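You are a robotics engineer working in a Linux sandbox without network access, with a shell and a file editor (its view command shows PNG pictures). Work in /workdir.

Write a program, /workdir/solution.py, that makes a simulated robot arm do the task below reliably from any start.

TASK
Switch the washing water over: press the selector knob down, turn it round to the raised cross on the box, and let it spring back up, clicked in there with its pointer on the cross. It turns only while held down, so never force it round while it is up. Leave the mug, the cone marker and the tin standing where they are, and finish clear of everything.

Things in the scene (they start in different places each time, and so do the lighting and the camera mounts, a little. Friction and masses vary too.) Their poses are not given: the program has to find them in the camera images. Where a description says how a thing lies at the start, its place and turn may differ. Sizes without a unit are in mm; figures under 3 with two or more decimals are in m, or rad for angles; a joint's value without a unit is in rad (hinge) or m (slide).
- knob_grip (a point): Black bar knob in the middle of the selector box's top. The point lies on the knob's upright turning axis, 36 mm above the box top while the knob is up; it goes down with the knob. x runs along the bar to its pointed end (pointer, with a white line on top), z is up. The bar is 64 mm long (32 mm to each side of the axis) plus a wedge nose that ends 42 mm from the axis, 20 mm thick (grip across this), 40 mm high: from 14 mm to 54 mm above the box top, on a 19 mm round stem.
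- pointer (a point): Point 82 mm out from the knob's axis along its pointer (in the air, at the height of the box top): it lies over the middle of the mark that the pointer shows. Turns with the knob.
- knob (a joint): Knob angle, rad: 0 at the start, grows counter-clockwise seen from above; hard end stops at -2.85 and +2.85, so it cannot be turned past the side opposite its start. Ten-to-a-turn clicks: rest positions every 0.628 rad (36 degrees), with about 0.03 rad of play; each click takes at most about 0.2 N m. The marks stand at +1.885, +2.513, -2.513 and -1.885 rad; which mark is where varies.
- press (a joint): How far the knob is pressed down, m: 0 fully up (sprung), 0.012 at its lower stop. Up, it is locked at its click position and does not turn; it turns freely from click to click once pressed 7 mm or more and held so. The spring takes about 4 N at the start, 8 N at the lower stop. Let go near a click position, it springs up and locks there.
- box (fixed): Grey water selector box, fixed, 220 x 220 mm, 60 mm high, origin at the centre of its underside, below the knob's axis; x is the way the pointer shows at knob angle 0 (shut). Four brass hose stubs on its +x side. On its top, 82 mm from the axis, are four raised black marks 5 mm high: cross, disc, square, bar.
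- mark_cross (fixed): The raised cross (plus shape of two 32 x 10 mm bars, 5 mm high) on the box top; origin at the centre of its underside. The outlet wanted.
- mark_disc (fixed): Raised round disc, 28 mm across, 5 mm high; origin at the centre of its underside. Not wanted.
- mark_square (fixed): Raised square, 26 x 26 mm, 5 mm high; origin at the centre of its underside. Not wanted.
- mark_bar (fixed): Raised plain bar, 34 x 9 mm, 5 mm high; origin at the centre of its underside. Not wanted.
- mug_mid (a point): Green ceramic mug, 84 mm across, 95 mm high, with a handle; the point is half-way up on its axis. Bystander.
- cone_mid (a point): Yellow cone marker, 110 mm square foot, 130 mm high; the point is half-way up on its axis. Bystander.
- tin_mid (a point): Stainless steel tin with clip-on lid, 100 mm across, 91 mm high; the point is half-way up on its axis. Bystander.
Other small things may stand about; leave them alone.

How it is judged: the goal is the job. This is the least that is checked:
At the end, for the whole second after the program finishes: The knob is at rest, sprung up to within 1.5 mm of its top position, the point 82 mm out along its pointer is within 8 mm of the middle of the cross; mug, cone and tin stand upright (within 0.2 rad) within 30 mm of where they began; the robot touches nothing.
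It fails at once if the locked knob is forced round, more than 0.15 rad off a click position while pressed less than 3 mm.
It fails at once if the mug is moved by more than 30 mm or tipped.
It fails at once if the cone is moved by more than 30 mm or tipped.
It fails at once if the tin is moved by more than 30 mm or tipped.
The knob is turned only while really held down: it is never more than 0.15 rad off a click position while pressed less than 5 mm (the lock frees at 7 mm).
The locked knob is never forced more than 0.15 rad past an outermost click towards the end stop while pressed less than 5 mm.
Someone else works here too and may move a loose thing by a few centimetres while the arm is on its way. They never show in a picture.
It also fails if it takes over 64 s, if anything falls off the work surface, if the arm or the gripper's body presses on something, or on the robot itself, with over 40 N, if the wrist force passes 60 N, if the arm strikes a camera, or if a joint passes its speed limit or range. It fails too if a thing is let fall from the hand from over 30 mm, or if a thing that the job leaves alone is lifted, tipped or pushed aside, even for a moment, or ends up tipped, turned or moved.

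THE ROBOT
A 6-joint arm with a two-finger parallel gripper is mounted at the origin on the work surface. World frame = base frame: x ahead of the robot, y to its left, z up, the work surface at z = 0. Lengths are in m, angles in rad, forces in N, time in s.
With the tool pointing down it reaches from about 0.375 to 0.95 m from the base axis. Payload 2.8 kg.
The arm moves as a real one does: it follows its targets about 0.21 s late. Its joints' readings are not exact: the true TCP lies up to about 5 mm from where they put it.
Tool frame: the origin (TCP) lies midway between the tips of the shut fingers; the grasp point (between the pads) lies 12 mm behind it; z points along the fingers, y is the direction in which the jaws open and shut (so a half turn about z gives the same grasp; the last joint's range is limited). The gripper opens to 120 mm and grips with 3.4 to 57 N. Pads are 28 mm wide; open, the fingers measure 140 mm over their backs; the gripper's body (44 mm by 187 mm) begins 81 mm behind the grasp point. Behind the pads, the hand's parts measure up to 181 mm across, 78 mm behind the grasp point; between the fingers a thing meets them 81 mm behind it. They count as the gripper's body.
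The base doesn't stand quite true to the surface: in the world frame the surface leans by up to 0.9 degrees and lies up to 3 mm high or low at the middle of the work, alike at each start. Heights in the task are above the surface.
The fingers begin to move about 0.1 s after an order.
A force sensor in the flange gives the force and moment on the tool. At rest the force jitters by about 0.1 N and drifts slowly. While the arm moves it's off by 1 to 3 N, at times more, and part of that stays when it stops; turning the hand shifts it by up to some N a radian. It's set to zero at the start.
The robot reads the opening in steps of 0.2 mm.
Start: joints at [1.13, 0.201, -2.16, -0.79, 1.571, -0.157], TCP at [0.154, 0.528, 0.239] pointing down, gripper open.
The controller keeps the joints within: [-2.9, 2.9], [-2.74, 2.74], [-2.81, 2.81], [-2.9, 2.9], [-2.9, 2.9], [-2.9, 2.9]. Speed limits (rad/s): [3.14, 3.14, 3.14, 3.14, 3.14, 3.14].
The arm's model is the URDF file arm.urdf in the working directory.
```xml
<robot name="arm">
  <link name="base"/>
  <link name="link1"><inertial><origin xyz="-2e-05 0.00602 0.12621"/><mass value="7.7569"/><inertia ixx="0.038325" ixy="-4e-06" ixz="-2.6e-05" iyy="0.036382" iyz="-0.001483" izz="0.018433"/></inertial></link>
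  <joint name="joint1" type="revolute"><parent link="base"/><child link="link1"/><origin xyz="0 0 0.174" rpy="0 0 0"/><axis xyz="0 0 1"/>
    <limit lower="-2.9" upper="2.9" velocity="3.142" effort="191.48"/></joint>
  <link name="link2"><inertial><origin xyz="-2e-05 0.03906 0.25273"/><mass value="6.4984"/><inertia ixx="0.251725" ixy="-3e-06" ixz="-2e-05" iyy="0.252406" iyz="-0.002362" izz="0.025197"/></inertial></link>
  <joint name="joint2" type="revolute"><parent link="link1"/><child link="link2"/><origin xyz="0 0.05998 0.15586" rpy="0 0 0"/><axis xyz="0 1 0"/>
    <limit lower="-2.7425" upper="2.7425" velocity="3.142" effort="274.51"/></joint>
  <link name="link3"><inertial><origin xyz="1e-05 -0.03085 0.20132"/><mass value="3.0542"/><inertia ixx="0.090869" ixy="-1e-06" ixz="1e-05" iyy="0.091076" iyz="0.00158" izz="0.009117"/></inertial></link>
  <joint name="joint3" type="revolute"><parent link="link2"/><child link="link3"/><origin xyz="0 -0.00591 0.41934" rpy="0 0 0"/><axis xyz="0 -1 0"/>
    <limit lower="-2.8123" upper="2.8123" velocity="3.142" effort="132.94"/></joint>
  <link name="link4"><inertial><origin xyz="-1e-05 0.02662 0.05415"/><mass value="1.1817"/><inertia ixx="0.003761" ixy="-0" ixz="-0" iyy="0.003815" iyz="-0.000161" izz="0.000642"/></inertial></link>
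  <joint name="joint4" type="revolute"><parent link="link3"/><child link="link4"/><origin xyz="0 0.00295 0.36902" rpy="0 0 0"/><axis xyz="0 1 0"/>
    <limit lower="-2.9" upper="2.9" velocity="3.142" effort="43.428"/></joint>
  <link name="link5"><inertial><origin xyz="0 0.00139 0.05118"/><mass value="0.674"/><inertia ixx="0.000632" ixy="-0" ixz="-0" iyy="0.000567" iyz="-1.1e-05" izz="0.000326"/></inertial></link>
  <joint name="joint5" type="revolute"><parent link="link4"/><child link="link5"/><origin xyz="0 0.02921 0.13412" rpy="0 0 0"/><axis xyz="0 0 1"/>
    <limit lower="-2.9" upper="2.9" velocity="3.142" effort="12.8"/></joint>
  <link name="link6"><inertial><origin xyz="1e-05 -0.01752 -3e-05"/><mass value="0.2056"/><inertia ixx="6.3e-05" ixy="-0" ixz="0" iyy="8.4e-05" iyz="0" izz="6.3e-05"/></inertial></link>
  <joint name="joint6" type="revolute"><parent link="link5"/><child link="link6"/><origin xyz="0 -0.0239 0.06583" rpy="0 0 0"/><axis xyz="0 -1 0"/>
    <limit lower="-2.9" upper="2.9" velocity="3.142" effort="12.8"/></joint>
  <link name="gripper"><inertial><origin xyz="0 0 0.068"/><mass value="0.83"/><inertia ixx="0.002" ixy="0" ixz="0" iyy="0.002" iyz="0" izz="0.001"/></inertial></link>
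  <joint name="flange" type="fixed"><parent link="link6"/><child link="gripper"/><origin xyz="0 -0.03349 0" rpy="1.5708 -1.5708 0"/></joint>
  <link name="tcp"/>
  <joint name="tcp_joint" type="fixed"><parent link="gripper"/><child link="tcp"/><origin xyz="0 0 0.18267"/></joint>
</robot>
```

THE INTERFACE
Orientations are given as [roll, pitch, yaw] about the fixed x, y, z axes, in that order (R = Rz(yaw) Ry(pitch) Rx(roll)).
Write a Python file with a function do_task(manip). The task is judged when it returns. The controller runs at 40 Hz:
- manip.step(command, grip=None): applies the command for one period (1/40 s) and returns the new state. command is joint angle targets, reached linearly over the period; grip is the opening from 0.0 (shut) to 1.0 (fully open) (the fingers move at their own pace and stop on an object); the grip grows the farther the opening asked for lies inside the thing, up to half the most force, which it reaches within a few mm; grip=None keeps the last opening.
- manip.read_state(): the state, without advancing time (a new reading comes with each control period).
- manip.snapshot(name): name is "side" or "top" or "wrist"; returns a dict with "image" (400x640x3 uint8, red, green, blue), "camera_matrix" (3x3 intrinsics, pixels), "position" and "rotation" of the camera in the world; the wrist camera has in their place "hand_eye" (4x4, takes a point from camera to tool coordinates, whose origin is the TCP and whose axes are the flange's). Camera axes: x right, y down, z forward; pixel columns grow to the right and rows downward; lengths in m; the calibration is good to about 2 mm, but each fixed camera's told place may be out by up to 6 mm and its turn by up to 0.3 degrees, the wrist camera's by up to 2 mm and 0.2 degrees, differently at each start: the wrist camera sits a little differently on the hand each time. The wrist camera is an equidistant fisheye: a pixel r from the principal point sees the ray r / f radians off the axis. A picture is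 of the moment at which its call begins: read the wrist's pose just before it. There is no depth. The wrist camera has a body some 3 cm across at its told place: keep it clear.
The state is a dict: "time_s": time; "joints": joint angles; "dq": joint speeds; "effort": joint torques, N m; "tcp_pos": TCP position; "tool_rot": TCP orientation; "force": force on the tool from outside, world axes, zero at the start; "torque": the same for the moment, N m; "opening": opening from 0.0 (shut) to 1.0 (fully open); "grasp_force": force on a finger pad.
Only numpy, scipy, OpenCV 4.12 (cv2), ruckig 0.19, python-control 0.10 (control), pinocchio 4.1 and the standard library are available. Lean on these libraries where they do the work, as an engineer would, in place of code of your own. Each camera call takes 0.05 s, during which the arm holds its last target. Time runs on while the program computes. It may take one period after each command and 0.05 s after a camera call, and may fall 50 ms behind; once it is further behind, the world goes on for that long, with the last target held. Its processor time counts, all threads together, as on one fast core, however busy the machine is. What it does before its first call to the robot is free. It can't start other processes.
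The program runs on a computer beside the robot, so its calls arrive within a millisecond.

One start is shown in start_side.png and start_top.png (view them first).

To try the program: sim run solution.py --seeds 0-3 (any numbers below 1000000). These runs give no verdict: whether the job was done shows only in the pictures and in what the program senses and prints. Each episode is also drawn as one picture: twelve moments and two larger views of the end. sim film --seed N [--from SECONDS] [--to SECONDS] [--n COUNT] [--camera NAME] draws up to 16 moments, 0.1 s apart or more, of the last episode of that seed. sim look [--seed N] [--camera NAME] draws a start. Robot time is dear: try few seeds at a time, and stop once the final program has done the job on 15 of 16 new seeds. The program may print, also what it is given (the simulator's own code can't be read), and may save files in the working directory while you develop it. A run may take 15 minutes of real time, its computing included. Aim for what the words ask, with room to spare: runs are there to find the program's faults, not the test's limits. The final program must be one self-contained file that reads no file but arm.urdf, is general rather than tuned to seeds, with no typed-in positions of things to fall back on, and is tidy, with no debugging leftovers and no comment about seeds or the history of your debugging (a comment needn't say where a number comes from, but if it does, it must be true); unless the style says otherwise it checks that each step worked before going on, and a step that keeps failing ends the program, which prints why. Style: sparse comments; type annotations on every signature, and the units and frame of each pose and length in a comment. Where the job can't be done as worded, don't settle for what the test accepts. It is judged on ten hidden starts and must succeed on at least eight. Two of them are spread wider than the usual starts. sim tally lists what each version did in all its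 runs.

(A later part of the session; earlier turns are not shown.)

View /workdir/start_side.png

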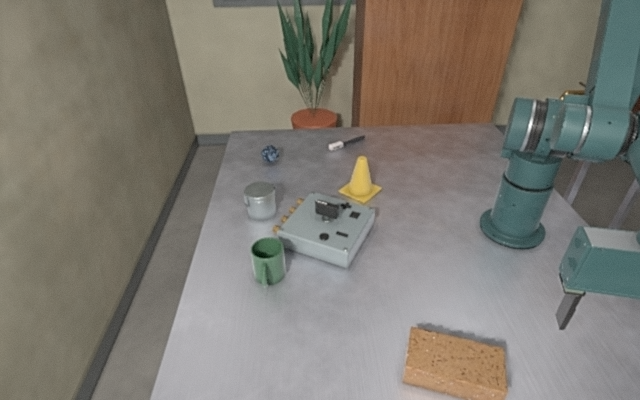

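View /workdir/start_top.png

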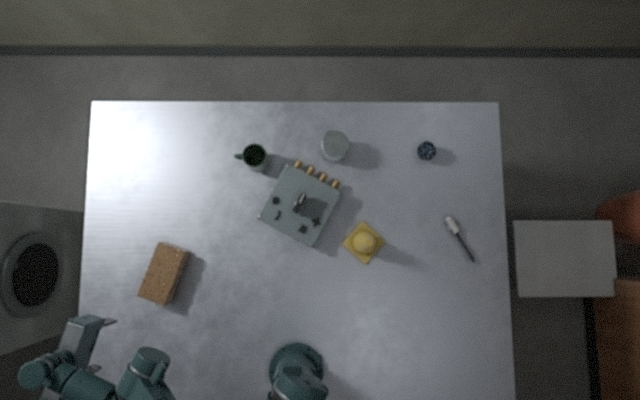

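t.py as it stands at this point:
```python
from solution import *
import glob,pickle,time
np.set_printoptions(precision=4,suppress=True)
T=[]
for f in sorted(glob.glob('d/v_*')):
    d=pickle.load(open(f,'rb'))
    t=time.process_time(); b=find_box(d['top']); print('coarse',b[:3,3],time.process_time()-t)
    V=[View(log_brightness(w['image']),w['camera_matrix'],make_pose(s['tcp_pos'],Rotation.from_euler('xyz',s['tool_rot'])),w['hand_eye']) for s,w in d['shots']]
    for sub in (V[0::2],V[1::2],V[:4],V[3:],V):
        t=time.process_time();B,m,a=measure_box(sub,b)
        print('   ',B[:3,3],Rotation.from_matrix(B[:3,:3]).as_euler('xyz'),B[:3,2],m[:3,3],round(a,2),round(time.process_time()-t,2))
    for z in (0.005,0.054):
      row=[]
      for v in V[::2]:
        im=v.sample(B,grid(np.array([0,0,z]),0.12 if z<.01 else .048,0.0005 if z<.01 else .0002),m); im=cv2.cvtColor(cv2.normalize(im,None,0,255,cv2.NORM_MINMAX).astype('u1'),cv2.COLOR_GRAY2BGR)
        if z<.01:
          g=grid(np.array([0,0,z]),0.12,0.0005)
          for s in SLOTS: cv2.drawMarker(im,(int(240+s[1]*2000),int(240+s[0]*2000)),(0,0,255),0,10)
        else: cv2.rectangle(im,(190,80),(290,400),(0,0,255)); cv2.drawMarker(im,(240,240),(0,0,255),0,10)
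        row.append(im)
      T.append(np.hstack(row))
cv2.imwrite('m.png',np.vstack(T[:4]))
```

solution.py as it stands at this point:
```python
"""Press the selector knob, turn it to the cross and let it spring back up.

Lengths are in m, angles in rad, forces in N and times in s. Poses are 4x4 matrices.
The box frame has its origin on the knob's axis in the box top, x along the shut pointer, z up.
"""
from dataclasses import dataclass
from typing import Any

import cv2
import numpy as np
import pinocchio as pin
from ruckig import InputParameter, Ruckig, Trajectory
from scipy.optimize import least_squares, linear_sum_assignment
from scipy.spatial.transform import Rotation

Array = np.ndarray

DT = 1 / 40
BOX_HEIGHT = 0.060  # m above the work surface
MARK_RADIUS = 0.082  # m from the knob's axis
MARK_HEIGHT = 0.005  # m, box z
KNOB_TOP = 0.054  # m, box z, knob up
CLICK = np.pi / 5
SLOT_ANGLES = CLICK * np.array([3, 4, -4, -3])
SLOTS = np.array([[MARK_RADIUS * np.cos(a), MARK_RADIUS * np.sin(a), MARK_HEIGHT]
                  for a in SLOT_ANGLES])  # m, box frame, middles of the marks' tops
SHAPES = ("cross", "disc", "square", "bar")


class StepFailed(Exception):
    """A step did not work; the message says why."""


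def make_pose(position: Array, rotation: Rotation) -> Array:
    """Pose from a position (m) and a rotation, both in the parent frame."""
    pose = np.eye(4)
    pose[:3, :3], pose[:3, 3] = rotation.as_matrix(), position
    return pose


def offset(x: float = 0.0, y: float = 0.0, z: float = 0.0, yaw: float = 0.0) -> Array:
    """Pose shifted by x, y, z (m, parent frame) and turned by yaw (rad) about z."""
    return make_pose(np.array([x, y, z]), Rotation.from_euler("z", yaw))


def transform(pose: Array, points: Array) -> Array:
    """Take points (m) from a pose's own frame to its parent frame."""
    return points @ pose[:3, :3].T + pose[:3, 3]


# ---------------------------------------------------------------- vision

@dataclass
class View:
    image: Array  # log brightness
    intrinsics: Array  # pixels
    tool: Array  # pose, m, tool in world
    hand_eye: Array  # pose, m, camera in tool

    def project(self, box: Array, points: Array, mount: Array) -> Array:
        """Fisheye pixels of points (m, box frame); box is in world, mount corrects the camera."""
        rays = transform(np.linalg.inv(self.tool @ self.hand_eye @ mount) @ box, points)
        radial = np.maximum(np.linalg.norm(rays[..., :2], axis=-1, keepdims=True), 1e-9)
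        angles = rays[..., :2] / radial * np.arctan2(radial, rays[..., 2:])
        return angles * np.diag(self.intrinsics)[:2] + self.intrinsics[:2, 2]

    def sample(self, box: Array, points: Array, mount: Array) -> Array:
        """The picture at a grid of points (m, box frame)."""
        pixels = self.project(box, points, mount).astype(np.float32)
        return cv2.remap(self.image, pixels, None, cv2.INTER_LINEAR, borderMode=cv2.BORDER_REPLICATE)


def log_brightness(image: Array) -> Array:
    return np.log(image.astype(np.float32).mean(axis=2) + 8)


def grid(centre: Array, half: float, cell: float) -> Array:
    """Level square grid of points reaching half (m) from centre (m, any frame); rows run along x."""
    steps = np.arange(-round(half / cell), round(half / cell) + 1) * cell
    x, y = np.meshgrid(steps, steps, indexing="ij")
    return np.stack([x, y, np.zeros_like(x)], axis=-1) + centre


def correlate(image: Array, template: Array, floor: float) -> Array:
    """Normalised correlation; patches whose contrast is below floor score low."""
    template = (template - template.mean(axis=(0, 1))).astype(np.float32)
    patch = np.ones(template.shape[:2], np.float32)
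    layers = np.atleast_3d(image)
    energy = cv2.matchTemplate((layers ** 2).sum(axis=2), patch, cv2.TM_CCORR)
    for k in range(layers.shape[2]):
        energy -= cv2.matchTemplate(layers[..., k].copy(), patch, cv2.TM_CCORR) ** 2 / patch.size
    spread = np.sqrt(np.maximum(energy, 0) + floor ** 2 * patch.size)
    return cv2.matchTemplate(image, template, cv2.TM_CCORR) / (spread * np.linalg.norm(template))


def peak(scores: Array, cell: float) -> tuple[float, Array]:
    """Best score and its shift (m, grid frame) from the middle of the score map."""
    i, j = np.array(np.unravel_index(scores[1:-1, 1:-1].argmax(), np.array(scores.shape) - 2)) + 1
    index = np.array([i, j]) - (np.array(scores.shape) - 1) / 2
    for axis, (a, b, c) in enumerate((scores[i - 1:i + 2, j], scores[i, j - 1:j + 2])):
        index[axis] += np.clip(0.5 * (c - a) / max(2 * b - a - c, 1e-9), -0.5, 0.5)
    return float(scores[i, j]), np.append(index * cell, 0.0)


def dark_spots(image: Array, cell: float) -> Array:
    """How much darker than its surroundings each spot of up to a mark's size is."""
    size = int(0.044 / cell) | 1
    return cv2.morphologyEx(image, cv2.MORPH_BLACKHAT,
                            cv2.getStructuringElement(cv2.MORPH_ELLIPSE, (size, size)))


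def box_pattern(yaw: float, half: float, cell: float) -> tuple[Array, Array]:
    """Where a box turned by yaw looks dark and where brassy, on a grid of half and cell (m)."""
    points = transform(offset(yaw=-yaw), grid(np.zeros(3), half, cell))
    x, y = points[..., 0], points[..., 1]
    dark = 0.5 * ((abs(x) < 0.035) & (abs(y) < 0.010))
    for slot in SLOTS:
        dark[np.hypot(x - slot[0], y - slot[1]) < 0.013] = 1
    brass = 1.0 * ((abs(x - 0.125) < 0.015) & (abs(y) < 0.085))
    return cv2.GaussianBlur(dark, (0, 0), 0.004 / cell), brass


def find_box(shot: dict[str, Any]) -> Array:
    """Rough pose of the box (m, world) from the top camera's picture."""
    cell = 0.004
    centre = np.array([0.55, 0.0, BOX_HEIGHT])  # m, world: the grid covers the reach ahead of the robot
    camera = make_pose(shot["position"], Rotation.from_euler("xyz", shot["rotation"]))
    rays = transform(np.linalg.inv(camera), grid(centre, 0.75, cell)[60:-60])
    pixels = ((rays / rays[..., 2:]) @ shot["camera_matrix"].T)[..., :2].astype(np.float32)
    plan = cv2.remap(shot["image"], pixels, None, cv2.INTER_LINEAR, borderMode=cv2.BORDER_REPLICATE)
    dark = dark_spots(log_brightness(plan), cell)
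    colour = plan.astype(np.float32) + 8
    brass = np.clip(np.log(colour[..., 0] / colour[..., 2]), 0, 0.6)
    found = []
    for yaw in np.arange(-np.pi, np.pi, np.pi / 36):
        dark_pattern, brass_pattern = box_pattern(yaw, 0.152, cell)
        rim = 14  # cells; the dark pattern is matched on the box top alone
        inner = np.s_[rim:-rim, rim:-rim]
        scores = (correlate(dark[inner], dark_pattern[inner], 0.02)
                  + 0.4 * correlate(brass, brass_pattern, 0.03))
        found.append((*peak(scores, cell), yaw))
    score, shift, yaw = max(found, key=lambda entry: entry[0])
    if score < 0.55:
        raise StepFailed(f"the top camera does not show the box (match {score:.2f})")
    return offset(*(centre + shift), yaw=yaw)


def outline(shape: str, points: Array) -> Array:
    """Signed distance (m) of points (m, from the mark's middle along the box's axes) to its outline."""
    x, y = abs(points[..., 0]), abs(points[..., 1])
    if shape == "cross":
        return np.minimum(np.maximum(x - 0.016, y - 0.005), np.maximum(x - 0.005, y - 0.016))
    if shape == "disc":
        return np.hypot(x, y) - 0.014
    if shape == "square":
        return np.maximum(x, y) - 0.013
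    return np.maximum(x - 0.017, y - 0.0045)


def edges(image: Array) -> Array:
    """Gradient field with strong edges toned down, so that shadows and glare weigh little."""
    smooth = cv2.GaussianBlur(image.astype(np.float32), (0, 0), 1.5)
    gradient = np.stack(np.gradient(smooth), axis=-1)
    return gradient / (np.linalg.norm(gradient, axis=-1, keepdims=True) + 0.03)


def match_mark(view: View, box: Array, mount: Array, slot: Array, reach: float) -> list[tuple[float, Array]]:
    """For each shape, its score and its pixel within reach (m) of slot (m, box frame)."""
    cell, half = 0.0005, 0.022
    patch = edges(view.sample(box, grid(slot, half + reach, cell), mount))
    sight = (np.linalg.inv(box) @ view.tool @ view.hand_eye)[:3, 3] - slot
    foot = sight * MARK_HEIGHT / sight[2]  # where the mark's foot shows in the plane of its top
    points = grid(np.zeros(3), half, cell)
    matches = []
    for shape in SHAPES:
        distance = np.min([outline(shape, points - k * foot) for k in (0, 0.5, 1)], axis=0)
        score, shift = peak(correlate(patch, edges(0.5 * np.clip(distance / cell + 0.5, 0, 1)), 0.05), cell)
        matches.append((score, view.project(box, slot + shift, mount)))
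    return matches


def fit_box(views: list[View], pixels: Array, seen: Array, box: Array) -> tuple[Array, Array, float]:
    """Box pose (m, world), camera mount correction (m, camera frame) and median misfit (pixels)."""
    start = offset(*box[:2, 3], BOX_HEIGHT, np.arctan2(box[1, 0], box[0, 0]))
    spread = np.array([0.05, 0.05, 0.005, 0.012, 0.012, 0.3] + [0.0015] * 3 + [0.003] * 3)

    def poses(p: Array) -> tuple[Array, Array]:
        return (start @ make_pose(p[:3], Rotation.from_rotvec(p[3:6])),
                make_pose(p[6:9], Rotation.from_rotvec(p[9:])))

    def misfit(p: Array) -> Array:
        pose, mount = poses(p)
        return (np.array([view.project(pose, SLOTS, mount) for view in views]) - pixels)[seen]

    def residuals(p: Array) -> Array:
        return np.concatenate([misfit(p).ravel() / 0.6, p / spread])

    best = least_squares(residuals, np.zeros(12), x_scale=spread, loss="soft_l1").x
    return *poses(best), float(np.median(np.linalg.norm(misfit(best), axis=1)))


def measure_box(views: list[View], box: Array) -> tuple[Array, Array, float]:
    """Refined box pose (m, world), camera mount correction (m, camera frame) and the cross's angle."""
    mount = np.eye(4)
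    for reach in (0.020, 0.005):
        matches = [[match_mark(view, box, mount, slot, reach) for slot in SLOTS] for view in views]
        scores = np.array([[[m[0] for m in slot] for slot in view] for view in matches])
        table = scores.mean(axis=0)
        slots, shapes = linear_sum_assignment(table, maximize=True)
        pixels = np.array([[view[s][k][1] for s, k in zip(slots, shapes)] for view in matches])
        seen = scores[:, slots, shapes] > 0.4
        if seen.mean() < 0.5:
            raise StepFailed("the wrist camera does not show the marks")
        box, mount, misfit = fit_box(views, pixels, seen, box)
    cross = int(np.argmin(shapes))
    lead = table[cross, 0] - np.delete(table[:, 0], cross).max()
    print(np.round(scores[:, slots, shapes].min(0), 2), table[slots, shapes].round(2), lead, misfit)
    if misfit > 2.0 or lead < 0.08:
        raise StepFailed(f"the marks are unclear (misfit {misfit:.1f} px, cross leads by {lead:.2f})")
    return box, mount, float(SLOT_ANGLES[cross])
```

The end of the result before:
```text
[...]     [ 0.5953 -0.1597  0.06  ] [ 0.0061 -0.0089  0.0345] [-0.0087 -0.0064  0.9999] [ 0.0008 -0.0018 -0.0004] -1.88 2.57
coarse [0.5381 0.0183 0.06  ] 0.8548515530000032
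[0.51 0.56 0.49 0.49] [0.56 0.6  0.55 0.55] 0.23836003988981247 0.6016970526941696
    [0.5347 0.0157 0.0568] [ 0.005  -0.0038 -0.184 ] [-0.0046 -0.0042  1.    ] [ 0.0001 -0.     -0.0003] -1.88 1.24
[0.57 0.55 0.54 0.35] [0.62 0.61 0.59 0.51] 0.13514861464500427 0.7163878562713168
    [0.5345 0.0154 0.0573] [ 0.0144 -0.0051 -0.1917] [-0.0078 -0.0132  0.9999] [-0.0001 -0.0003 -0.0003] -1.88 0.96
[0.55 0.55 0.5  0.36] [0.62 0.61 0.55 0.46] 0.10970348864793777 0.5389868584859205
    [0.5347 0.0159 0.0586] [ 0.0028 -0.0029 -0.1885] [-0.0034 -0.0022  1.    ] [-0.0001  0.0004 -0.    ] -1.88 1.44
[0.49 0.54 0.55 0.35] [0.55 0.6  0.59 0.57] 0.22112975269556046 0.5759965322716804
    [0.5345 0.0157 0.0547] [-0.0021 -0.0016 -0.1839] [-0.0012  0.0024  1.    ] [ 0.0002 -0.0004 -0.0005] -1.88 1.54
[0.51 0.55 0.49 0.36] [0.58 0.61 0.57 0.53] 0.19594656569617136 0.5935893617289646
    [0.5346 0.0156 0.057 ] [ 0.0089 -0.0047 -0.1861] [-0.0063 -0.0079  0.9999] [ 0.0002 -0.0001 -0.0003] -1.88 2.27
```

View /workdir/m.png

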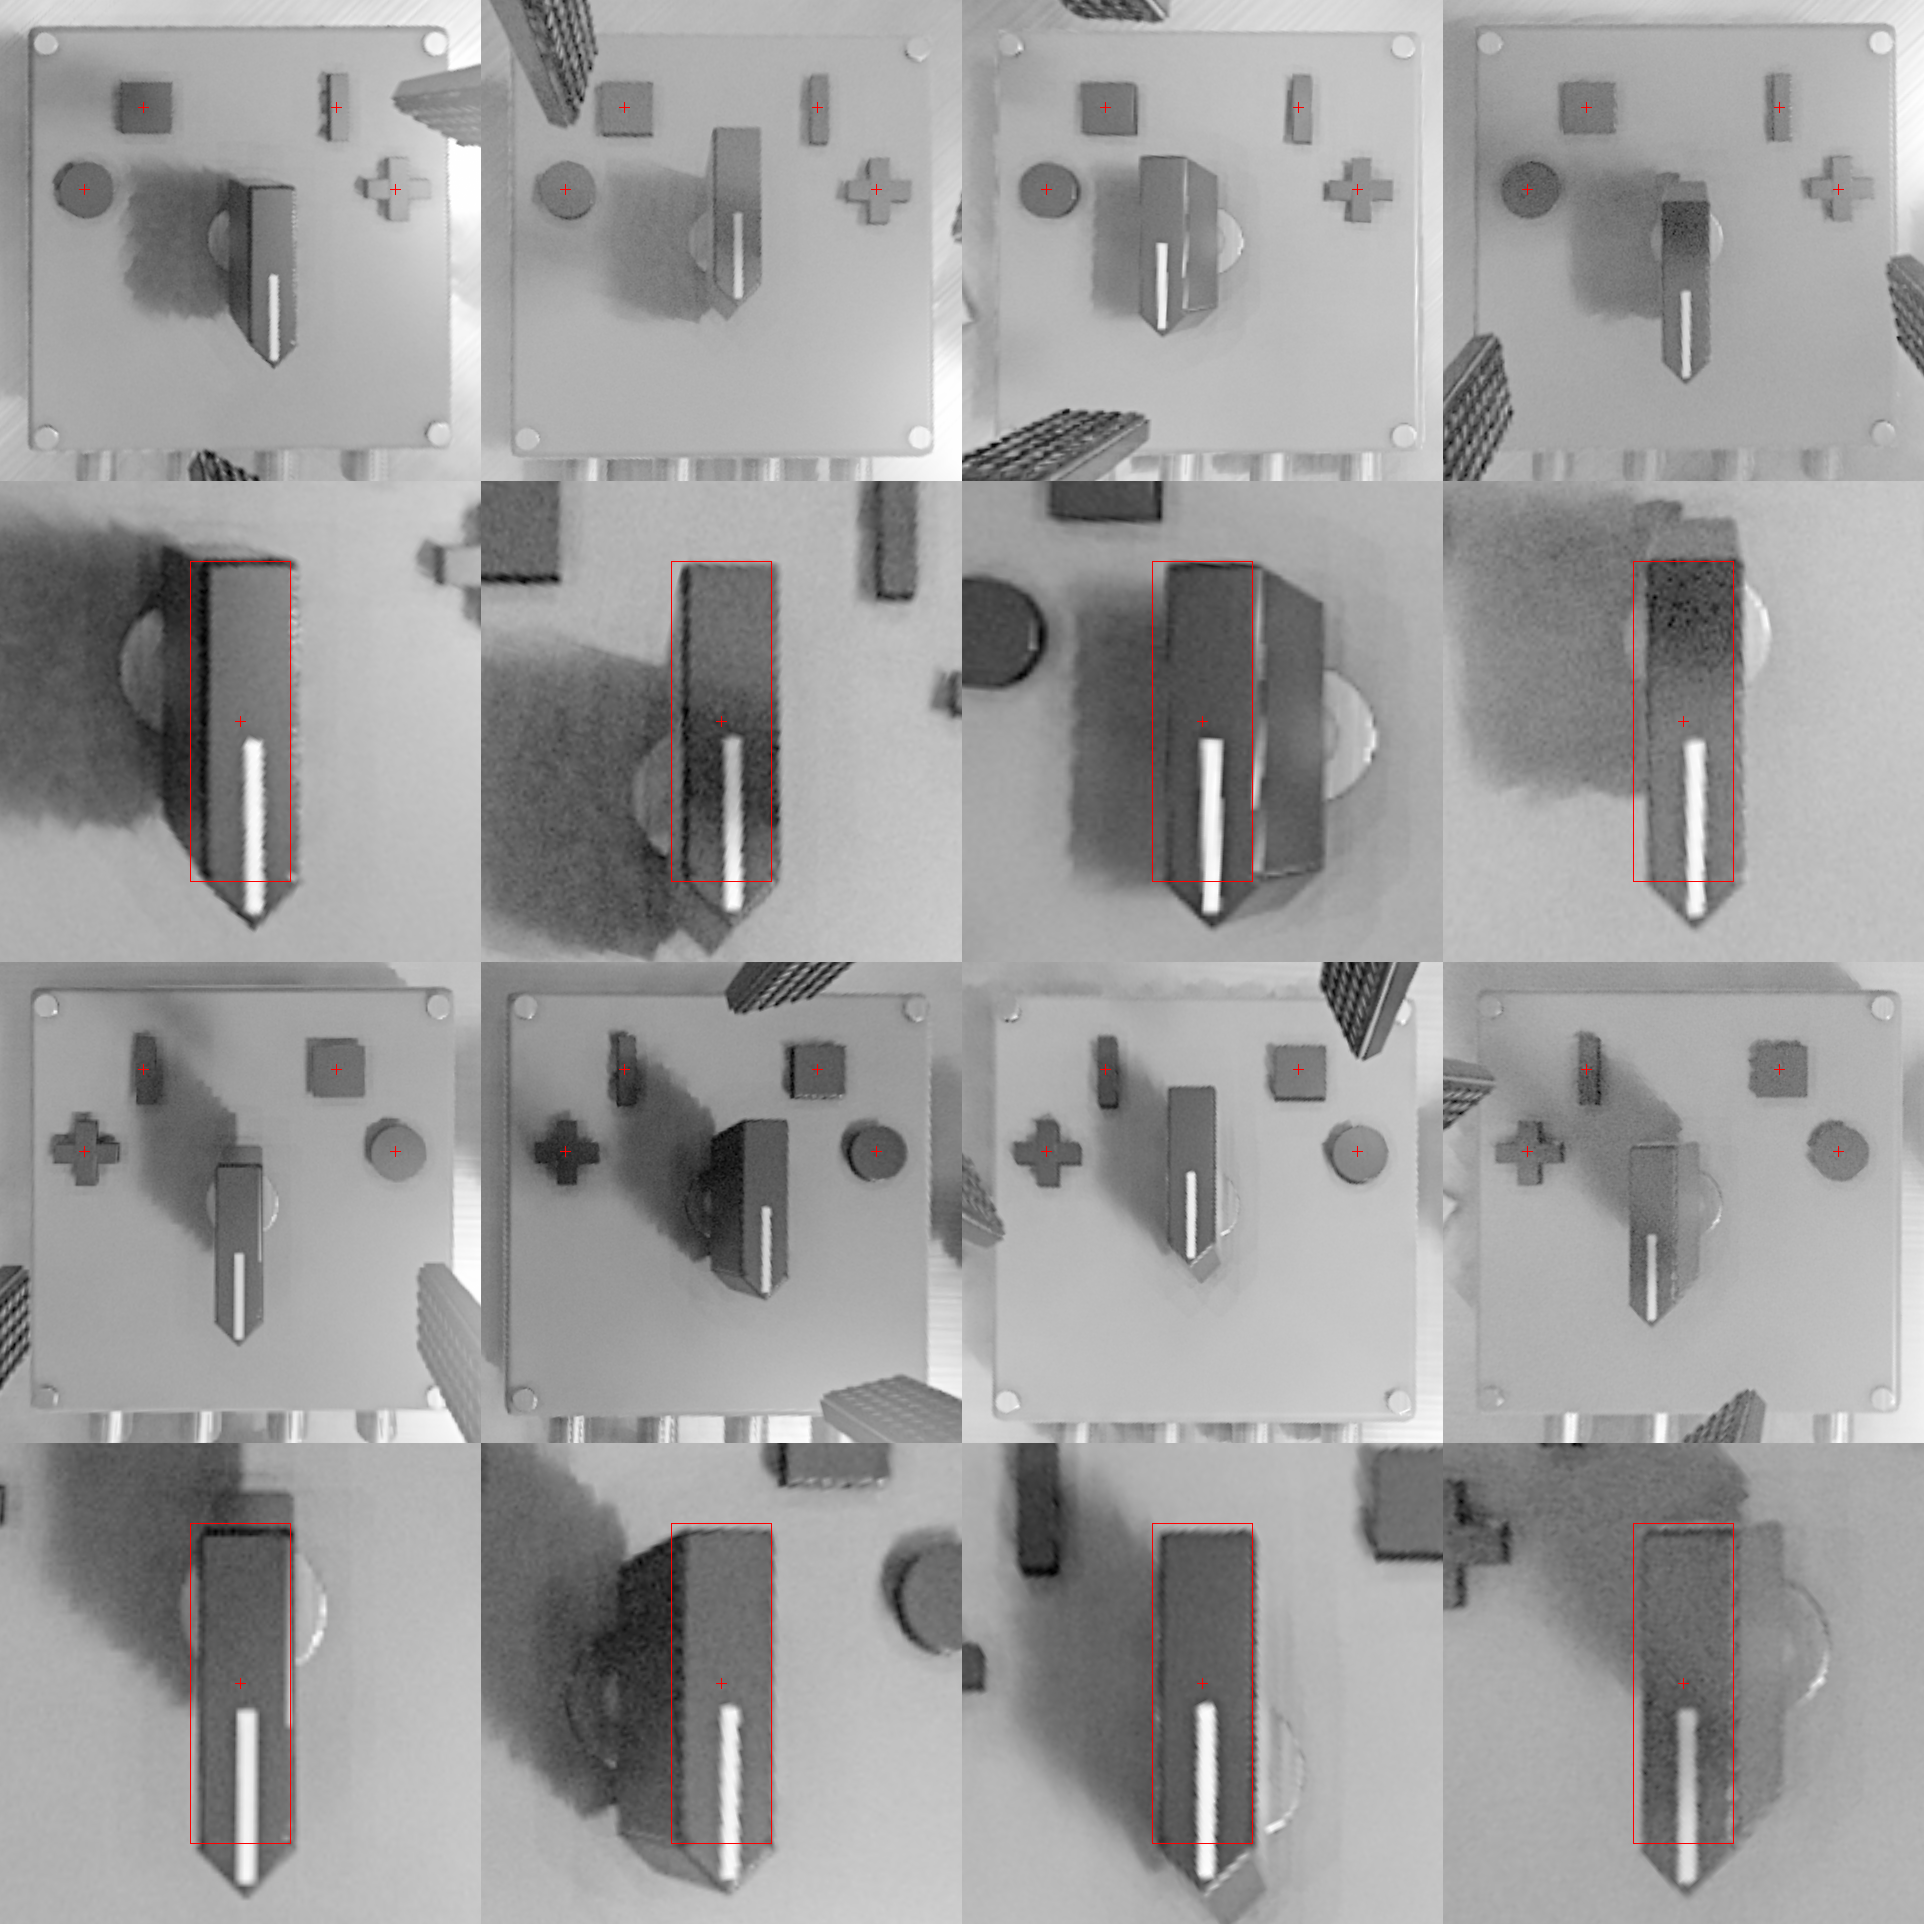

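```bash
cd /workdir; python3 - <<'E'
s=open('solution.py').read()
s=s[:s.index('def fit_box')]
s=s.replace('least_squares, linear_sum_assignment','least_squares, linear_sum_assignment, minimize')
s=s.replace('from typing import Any','from typing import Any, Iterator')
s=s.replace('''KNOB_TOP = 0.054  # m, box z, knob up
''','')
s=s.replace('''SHAPES = ("cross", "disc", "square", "bar")
''','''SHAPES = ("cross", "disc", "square", "bar")
LINE = np.array([0.021, 0.0, 0.0545])  # m, box frame, middle of the white line on the shut knob

TRAVEL_HEIGHT = 0.20  # m, box z of the TCP, well above the bystanders
VIEW_HEIGHT = 0.10  # m, box z of the TCP
GRIP_HEIGHT = 0.024  # m, box z of the TCP with the pads on the knob's grip point
STROKE = 0.012  # m down the knob's axis
HOLD_FORCE = 13.0  # N, enough to keep the knob on its lower stop
APPROACH_OPENING = 0.5
WRIST_LIMIT = 2.87  # rad, joint 6
LAST_START = 42.0  # s, latest time at which another try can still finish
''')
s+='''def line_pattern(points: Array) -> Array:
    """Brightness of the knob's top at points (m, from the white line's middle along the knob's axes)."""
    distance = np.maximum(abs(points[..., 0]) - 0.017, abs(points[..., 1]) - 0.002)
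    return np.clip(0.5 - distance / 0.001, 0, 1)


def match_line(view: View, box: Array, mount: Array) -> tuple[float, Array]:
    """Score and pixel of the shut knob's white line; box (m, world) must be good to a few mm."""
    cell, half = 0.0005, 0.021
    patch = view.sample(box, grid(LINE, half + 0.007, cell), mount)
    strip = np.s_[:, 30:-30]
    template = line_pattern(grid(np.zeros(3), half, cell))
    score, shift = peak(correlate(patch[strip], template[strip], 0.05), cell)
    return score, view.project(box, LINE + shift, mount)


def fit_box(views: list[View], pixels: Array, seen: Array, box: Array) -> tuple[Array, Array, float]:
    """Box pose (m, world), camera mount correction (m, camera frame) and median misfit (pixels)."""
    landmarks = np.vstack([SLOTS, LINE])
    noise = np.array([1.5] * 4 + [0.3])[:, None]  # pixels; shadows blur the marks but not the line
    start = offset(*box[:2, 3], BOX_HEIGHT, np.arctan2(box[1, 0], box[0, 0]))
    spread = np.array([0.05, 0.05, 0.005, 0.006, 0.006, 0.3] + [0.0015] * 3 + [0.003] * 3)

    def poses(p: Array) -> tuple[Array, Array]:
        return (start @ make_pose(p[:3], Rotation.from_rotvec(p[3:6])),
                make_pose(p[6:9], Rotation.from_rotvec(p[9:])))

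    def misfit(p: Array) -> Array:
        pose, mount = poses(p)
        return np.array([view.project(pose, landmarks, mount) for view in views]) - pixels

    def residuals(p: Array) -> Array:
        return np.concatenate([(misfit(p) / noise)[seen].ravel(), p / spread])

    best = least_squares(residuals, np.zeros(12), x_scale=spread, loss="soft_l1").x
    return *poses(best), float(np.median(np.linalg.norm(misfit(best)[seen], axis=1)))


def measure_box(views: list[View], box: Array) -> tuple[Array, Array, float]:
    """Refined box pose (m, world), camera mount correction (m, camera frame) and the cross's angle."""
    mount = np.eye(4)
    pixels, seen = np.zeros((len(views), 5, 2)), np.zeros((len(views), 5), bool)
    for refining in (False, True):
        reach = 0.005 if refining else 0.024
        matches = [[match_mark(view, box, mount, slot, reach) for slot in SLOTS] for view in views]
        scores = np.array([[[score for score, _ in slot] for slot in view] for view in matches])
        table = scores.mean(axis=0)
        slots, shapes = linear_sum_assignment(table, maximize=True)
        pixels[:, :4] = [[view[s][k][1] for s, k in zip(slots, shapes)] for view in matches]
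        seen[:, :4] = scores[:, slots, shapes] > 0.35
        if seen[:, :4].mean() < 0.5:
            raise StepFailed("the wrist camera does not show the marks")
        if refining:
            for k, view in enumerate(views):
                score, pixels[k, 4] = match_line(view, box, mount)
                seen[k, 4] = score > 0.6
                print(round(score,2),end=' ') #DBG
        box, mount, misfit = fit_box(views, pixels, seen, box)
    if seen[:, 4].sum() < 2:
        raise StepFailed("the wrist camera does not show the knob's white line")
    cross = int(np.argmin(shapes))
    lead = table[cross, 0] - np.delete(table[:, 0], cross).max()
    print(np.round(scores[:, slots, shapes].min(0), 2), table[slots, shapes].round(2), round(lead,2), round(misfit,2)) #DBG
    if misfit > 2.5 or lead < 0.06:
        raise StepFailed(f"the marks are unclear (misfit {misfit:.1f} px, cross leads by {lead:.2f})")
    return box, mount, float(SLOT_ANGLES[cross])


def read_knob(views: list[View], box: Array, mount: Array) -> tuple[float, float]:
    """Knob angle (rad) and how far it is down (m, along its axis), from the white line."""
    points = grid(np.zeros(3), 0.021, 0.0005)[:, 30:-30]
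    template = line_pattern(points)

    def mismatch(p: Array) -> float:
        knob = box @ offset(z=-p[1], yaw=p[0])
        return -float(np.mean([correlate(view.sample(knob, points + LINE, mount), template, 0.05)
                               for view in views]))

    start = np.array(min(([a, 0.0] for a in np.arange(-2.85, 2.86, 0.05)), key=mismatch))
    simplex = start + np.array([[0, 0], [0.04, 0], [0, 0.004]])
    best = minimize(mismatch, start, method="Nelder-Mead", options={"initial_simplex": simplex})
    print('read',best.x,best.fun) #DBG
    if -best.fun < 0.5:
        raise StepFailed("the wrist camera does not show the knob's white line")
    return float(best.x[0]), float(best.x[1])


# ---------------------------------------------------------------- motion

def profile(start: Array, goal: Array, speed: float, acceleration: float) -> Iterator[Array]:
    """Jerk-limited set points from start to goal, one per control period, in the units given."""
    count = len(start)
    request, path = InputParameter(count), Trajectory(count)
    request.current_position, request.target_position = list(start), list(goal)
    request.max_velocity = [speed] * count
    request.max_acceleration = [acceleration] * count
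    request.max_jerk = [5 * acceleration] * count
    Ruckig(count).calculate(request, path)
    for k in range(1, int(path.duration / DT) + 2):
        yield np.array(path.at_time(min(k * DT, path.duration))[0])


def tool_pose(box: Array, height: float, yaw: float) -> Array:
    """Tool pose (m, world) pointing down the knob's axis, at height (m) and yaw in the box frame."""
    return box @ offset(z=height, yaw=yaw) @ np.diag([1.0, -1.0, -1.0, 1.0])


class Arm:
    def __init__(self, manip: Any) -> None:
        self.model = pin.buildModelFromUrdf("arm.urdf")
        self.data = self.model.createData()
        self.tcp = self.model.getFrameId("tcp")
        self.manip = manip
        self.state = manip.read_state()
        self.target = np.array(self.state["joints"])
        self.grip = 1.0
        self.bias = np.zeros((3, 6))

    def solve(self, pose: Array, seed: Array) -> Array:
        """Joint angles next to seed that put the tool at pose (m, world)."""
        goal, joints = pin.SE3(pose), seed.copy()
        for _ in range(100):
            pin.framesForwardKinematics(self.model, self.data, joints)
            error = pin.log(self.data.oMf[self.tcp].actInv(goal)).vector
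            if np.linalg.norm(error) < 1e-6:
                return joints
            change = np.linalg.solve(pin.computeFrameJacobian(self.model, self.data, joints, self.tcp), error)
            joints += change * min(1.0, 0.3 / abs(change).max())
        raise StepFailed("the knob is out of reach")

    def step(self, joints: Array) -> None:
        if np.any(abs(joints) > self.model.upperPositionLimit - 0.01):
            raise StepFailed("a joint would pass its range")
        self.target = joints
        self.state = self.manip.step(joints, self.grip)

    def hold(self, seconds: float) -> None:
        for _ in range(round(seconds / DT)):
            self.step(self.target)

    def move(self, joints: Array, speed: float = 1.2) -> None:
        for point in profile(self.target, joints, speed, 2.5 * speed):
            self.step(point)

    def turn_hand(self, wrist: float) -> None:
        self.move(np.append(self.target[:5], wrist), 1.8)

    def look(self) -> View:
        self.hold(0.6)
        self.state = self.manip.read_state()
        shot = self.manip.snapshot("wrist")
        tool = make_pose(self.state["tcp_pos"], Rotation.from_euler("xyz", self.state["tool_rot"]))
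        return View(log_brightness(shot["image"]), shot["camera_matrix"], tool, shot["hand_eye"])

    def sensor(self) -> tuple[Array, Array]:
        """The terms in joint 6 that the force sensor's bias follows, and its reading (N, N m, world)."""
        wrist = self.state["joints"][5]
        return (np.array([1.0, np.cos(wrist), np.sin(wrist)]),
                np.concatenate([self.state["force"], self.state["torque"]]))

    def wrench(self) -> Array:
        """Force (N) and moment (N m) on the tool along the world axes, less the sensor's bias."""
        terms, reading = self.sensor()
        return reading - terms @ self.bias

    def tare(self) -> None:
        self.hold(0.4)
        readings = []
        for _ in range(6):
            self.hold(DT)
            readings.append(self.wrench())
        self.bias[0] += np.mean(readings, axis=0)


class KnobHand:
    """The hand on the knob's axis; once it grips, it yields sideways to the knob."""

    def __init__(self, arm: Arm, box: Array, yaw: float) -> None:
        self.arm, self.box = arm, box  # box: pose, m, world
        self.yaw = yaw  # rad, box frame
        self.height = VIEW_HEIGHT  # m, box z of the TCP's set point
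        self.shift = np.zeros(2)  # m, box x and y, yielded so far
        self.force = np.zeros(3)  # N, box axes
        self.moment = 0.0  # N m about the knob's axis
        self.yielding = False

    def measured_height(self) -> float:
        """Box z of the TCP (m) by the joints' readings."""
        return float(transform(np.linalg.inv(self.box), self.arm.state["tcp_pos"])[2])

    def step(self) -> None:
        if self.yielding:
            excess = self.force[:2] - np.clip(self.force[:2], -1.5, 1.5)
            self.shift = np.clip(self.shift + 0.00015 * DT * excess, -0.006, 0.006)
        pose = tool_pose(self.box @ offset(*self.shift), self.height, self.yaw)
        self.arm.step(self.arm.solve(pose, self.arm.target))
        force, moment = self.arm.wrench().reshape(2, 3) @ self.box[:3, :3]
        self.force += 0.5 * (force - self.force)
        self.moment += 0.5 * (moment[2] - self.moment)
        self.arm.manip.note(self) #DBG

    def wait(self, seconds: float) -> None:
        for _ in range(round(seconds / DT)):
            self.step()

    def slide(self, height: float, speed: float, most_force: float = np.inf) -> None:
        """Move along the axis to height (m, box z) at speed (m/s)."""
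        for (self.height,) in profile([self.height], [height], speed, 4 * speed):
            self.step()
            if np.linalg.norm(self.force) > most_force:
                raise StepFailed(f"the hand met {np.linalg.norm(self.force):.0f} N on its way down")

    def keep_pressed(self) -> None:
        self.height -= np.clip(0.0002 * (HOLD_FORCE - self.force[2]), -0.002, 0.002) * DT
        self.step()

    def grasp(self) -> None:
        self.arm.grip = APPROACH_OPENING
        self.slide(0.066, 0.08)
        self.slide(GRIP_HEIGHT, 0.04, 10.0)
        self.arm.tare()
        self.arm.grip, self.yielding = 0.0, True
        for _ in range(round(2.5 / DT)):
            self.step()
            if self.arm.state["grasp_force"] > 15:
                break
        self.wait(0.5)
        width = 0.120 * self.arm.state["opening"]  # m between the pads
        if abs(width - 0.020) > 0.004 or self.arm.state["grasp_force"] < 10:
            raise StepFailed(f"the fingers did not shut on the knob (opening {1000 * width:.0f} mm)")

    def press(self) -> None:
        top = self.measured_height()
        self.slide(self.height - 0.8 * STROKE, 0.012, 30.0)
        steady = 0
        for _ in range(round(5.0 / DT)):
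            self.keep_pressed()
            steady = steady + 1 if self.force[2] > HOLD_FORCE - 2 else 0
            if steady >= 10:
                break
        travel = top - self.measured_height()
        print('press',travel,self.force,self.arm.state['time_s']) #DBG
        if steady < 10 or not 0.75 * STROKE < travel < 1.5 * STROKE:
            raise StepFailed(f"the knob did not reach its lower stop ({1000 * travel:.1f} mm "
                             f"at {self.force[2]:.0f} N)")

    def turn(self, angle: float) -> None:
        """Turn the pressed knob by angle (rad); if it resists, go back to the last click passed."""
        start = self.yaw
        for (self.yaw,) in profile([start], [start + angle], 0.8, 1.5):
            self.keep_pressed()
            if abs(self.moment) > 1.0 or np.linalg.norm(self.force) > 35 or self.force[2] < 5:
                reason = f"the knob did not turn freely ({self.moment:.2f} N m, {self.force.round()} N)"
                click = start + CLICK * np.trunc((self.yaw - start) / CLICK)
                for (self.yaw,) in profile([self.yaw], [click], 0.8, 3.0):
                    self.keep_pressed()
                raise StepFailed(reason)
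        for _ in range(round(0.6 / DT)):
            self.keep_pressed()

    def release(self) -> None:
        """Ride up with the knob, let go just short of its top and lift clear."""
        self.slide(max(self.height, GRIP_HEIGHT - 0.002), 0.012)
        self.wait(0.3)
        self.arm.grip, self.yielding = APPROACH_OPENING, False
        self.wait(0.8)
        self.slide(VIEW_HEIGHT, 0.08)


# ---------------------------------------------------------------- task

def survey(arm: Arm, box: Array) -> tuple[Array, Array, float]:
    """Look at the box (rough pose, m, world) from all round; results as for measure_box.

    Turning only joint 6 tells the camera's mounting error from the knob's place,
    and shows how the force sensor's bias turns with the hand.
    """
    wrists = np.array([-2.4, -0.8, 0.8, 2.4]) * (-1 if arm.target[5] > 0 else 1)
    facing = np.arctan2(box[1, 3], box[0, 3]) - np.arctan2(box[1, 0], box[0, 0])
    for height in (TRAVEL_HEIGHT, VIEW_HEIGHT):
        joints = arm.solve(tool_pose(box, height, facing), np.append(arm.target[:5], 0.0))
        arm.move(np.append(joints[:5], wrists[0]))
    views, readings = [], []
    for wrist in wrists:
        arm.turn_hand(wrist)
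        views.append(arm.look())
        readings.append(arm.sensor())
    terms, wrenches = zip(*readings)
    arm.bias = np.linalg.lstsq(np.array(terms), np.array(wrenches), rcond=None)[0]
    return measure_box(views, box)


def switch(arm: Arm, box: Array, angle: float, goal: float) -> None:
    """Turn the knob of the box (pose, m, world) from angle to goal and lift clear."""
    joints = arm.solve(tool_pose(box, VIEW_HEIGHT, angle), arm.target)
    # Joint 6 runs against the knob; of the grasps half a turn apart, take the one that centres its sweep.
    flips = round((joints[5] - (goal - angle) / 2) / np.pi)
    joints[5] -= flips * np.pi
    arm.move(joints, 1.8)
    hand = KnobHand(arm, box, angle + flips * np.pi)
    try:
        hand.grasp()
        hand.press()
        hand.turn(goal - angle)
    finally:
        hand.release()


def inspect(arm: Arm, box: Array, mount: Array) -> tuple[float, float]:
    """Look at the knob from two sides; arguments and results as for read_knob."""
    first = arm.look()
    arm.turn_hand(arm.target[5] - np.copysign(np.pi / 2, arm.target[5]))
    return read_knob([first, arm.look()], box, mount)


def locate(arm: Arm) -> tuple[Array, Array, float]:
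    """Find the box and the cross, with a second try; results as for measure_box."""
    box = find_box(arm.manip.snapshot("top"))
    try:
        return survey(arm, box)
    except StepFailed as error:
        print(f"Looking again: {error}.")
        return survey(arm, box)


def run(arm: Arm) -> None:
    box, mount, goal = locate(arm)
    print('box',box[:3,3].round(4),box[:3,2].round(4),np.arctan2(box[1,0],box[0,0]),goal,arm.state['time_s']) #DBG
    angle = 0.0
    for _ in range(3):
        try:
            switch(arm, box, angle, goal)
        except StepFailed as error:
            print(f"Try given up: {error}.")
        angle, depth = inspect(arm, box, mount)
        report = f"{angle - goal:+.3f} rad from the cross and {1000 * depth:.1f} mm down"
        if abs(angle - goal) < 0.08 and depth < 0.003:
            print(f"Done: the knob is seen {report}.")
            return
        if arm.state["time_s"] > LAST_START:
            break
    raise StepFailed(f"the knob is still {report}")


def do_task(manip: Any) -> None:
    arm = Arm(manip)
    try:
        run(arm)
    except StepFailed as error:
        print(f"Stopped: {error}.")
    arm.hold(0.3)
'''
open('solution.py','w').write(s)
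E
cat > wrap.txt <<'E'

import pickle, time
_do=do_task
class W:
    def __init__(s,m): s.m=m; s.log=[]; s.shots=[]
    def read_state(s): return s.m.read_state()
    def step(s,c,g=None): return s.m.step(c,g)
    def snapshot(s,n):
        st=s.m.read_state(); r=s.m.snapshot(n); s.shots.append((n,st,r)); return r
    def note(s,h):
        st=h.arm.state; s.log.append([st['time_s'],h.height,h.measured_height(),h.yaw,*h.shift,*h.force,h.moment,st['opening'],st['grasp_force'],st['joints'][5],*st['torque'][:2]])
def do_task(manip):
    w=W(manip)
    try: _do(w)
    finally: pickle.dump(dict(log=np.array(w.log),shots=w.shots),open(f'd/r_{time.time_ns()}.pkl','wb'))
E
sed -i 's/^    for z in (0.005,0.054):/    print(read_knob(V[1:4:2],B,m))\n&/; s/T\[:4\]/T[1::2]/' t.py; python3 t.py; python3 -c "import matplotlib"
```

View /workdir/m.png

```text
coarse [0.5016 0.0163 0.06  ] 1.023432923
0.88 0.8 0.89 0.87 [0.46 0.48 0.6  0.64] [0.56 0.58 0.72 0.68] 0.18 0.57
    [0.4997 0.0128 0.059 ] [-0.0049 -0.002  -0.7517] [0.0019 0.005  1.    ] [ 0.0018 -0.0014 -0.0004] 1.88 1.36
0.86 0.95 0.83 [0.52 0.58 0.64 0.64] [0.56 0.62 0.74 0.7 ] 0.15 0.98
    [0.4994 0.0129 0.0587] [-0.0019 -0.0029 -0.7533] [-0.0008  0.0034  1.    ] [ 0.0023 -0.001  -0.0004] 1.88 1.03
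0.87 0.86 0.8 0.93 [0.47 0.55 0.61 0.65] [0.55 0.61 0.7  0.68] 0.17 0.42
    [0.4999 0.0129 0.0609] [-0.0038 -0.0053 -0.7529] [-0.0013  0.0065  1.    ] [ 0.0015 -0.0008 -0.0001] 1.88 1.36
0.95 0.89 0.84 0.86 [0.56 0.47 0.73 0.64] [0.57 0.57 0.78 0.72] 0.17 0.59
    [0.4995 0.0127 0.0574] [-0.0034 -0.0006 -0.7537] [0.0019 0.0029 1.    ] [ 0.0018 -0.0016 -0.0006] 1.88 1.34
0.87 0.86 0.8 0.93 0.9 0.83 0.87 [0.46 0.48 0.6  0.64] [0.56 0.59 0.73 0.69] 0.17 0.66
    [0.4997 0.0127 0.0591] [-0.0058 -0.0034 -0.7527] [0.0015 0.0066 1.    ] [ 0.0018 -0.0013 -0.0004] 1.88 2.19
read [ 0.0006 -0.0005] -0.9062579870223999
(0.0006395299173789405, -0.0004951716773211955)
coarse [ 0.5969 -0.1626  0.06  ] 0.7637525839999988
0.87 0.85 0.9 0.78 [0.57 0.52 0.38 0.48] [0.61 0.63 0.53 0.62] 0.22 0.53
    [ 0.5954 -0.1592  0.0606] [-0.0028 -0.0005  0.0395] [-0.0006  0.0027  1.    ] [ 0.0003 -0.0024 -0.0003] -1.88 1.36
0.79 0.89 0.89 [0.59 0.69 0.4  0.5 ] [0.63 0.72 0.55 0.61] 0.22 0.62
    [ 0.5954 -0.1591  0.0613] [-0.0031 -0.0017  0.0368] [-0.0018  0.003   1.    ] [ 0.0004 -0.0021 -0.0003] -1.88 1.03
0.88 0.8 0.85 0.88 [0.59 0.54 0.38 0.49] [0.63 0.65 0.44 0.55] 0.2 0.48
    [ 0.5954 -0.1591  0.0618] [-0.0038 -0.0016  0.0371] [-0.0017  0.0037  1.    ] [ 0.0002 -0.0018 -0.0002] -1.88 1.37
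0.9 0.89 0.89 0.79 [0.57 0.64 0.52 0.58] [0.6  0.69 0.63 0.68] 0.25 0.43
    [ 0.5956 -0.1592  0.0601] [-0.0028 -0.0013  0.0384] [-0.0014  0.0028  1.    ] [ 0.0005 -0.0025 -0.0004] -1.88 1.37
0.88 0.8 0.86 0.9 0.89 0.89 0.79 [0.57 0.53 0.38 0.48] [0.62 0.67 0.54 0.61] 0.22 0.55
    [ 0.5954 -0.1592  0.0608] [-0.0043 -0.0012  0.0378] [-0.0014  0.0043  1.    ] [ 0.0004 -0.0024 -0.0003] -1.88 2.11
read [ 0.0009 -0.0001] -0.8498435020446777
(0.0008926329016583348, -0.00011138802766799925)
coarse [0.5381 0.0183 0.06  ] 0.896642160999999
0.87 0.75 0.91 0.85 [0.51 0.56 0.5  0.49] [0.56 0.6  0.55 0.56] 0.24 0.51
    [0.5351 0.0162 0.0581] [-0.005  -0.001  -0.1795] [-0.0001  0.0051  1.    ] [-0.0004 -0.0003 -0.0003] -1.88 1.14
0.85 0.88 0.88 [0.56 0.55 0.55 0.36] [0.61 0.61 0.59 0.51] 0.13 0.48
    [0.5351 0.0163 0.0583] [-0.003   0.0002 -0.1818] [0.0008 0.0029 1.    ] [-0.0003 -0.0001 -0.0002] -1.88 0.88
0.86 0.85 0.76 0.89 [0.55 0.55 0.5  0.36] [0.62 0.61 0.55 0.46] 0.11 0.47
    [0.5352 0.0163 0.0594] [-0.0055 -0.0024 -0.1827] [-0.0013  0.0059  1.    ] [-0.0006  0.0001 -0.    ] -1.88 1.14
0.87 0.91 0.89 0.86 [0.49 0.54 0.55 0.35] [0.55 0.6  0.59 0.57] 0.22 0.61
    [0.5352 0.0162 0.0566] [-0.0031  0.002  -0.1812] [0.0025 0.0027 1.    ] [-0.0002 -0.0006 -0.0005] -1.88 1.12
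0.87 0.84 0.76 0.89 0.9 0.88 0.86 [0.51 0.55 0.5  0.35] [0.58 0.61 0.57 0.54] 0.2 0.6
    [0.5351 0.0162 0.0582] [-0.0062 -0.0005 -0.1813] [0.0006 0.0062 1.    ] [-0.0004 -0.0004 -0.0003] -1.88 1.99
read [-0.0008 -0.0002] -0.8702288866043091
(-0.0008023340441388705, -0.000242661464959383)
```

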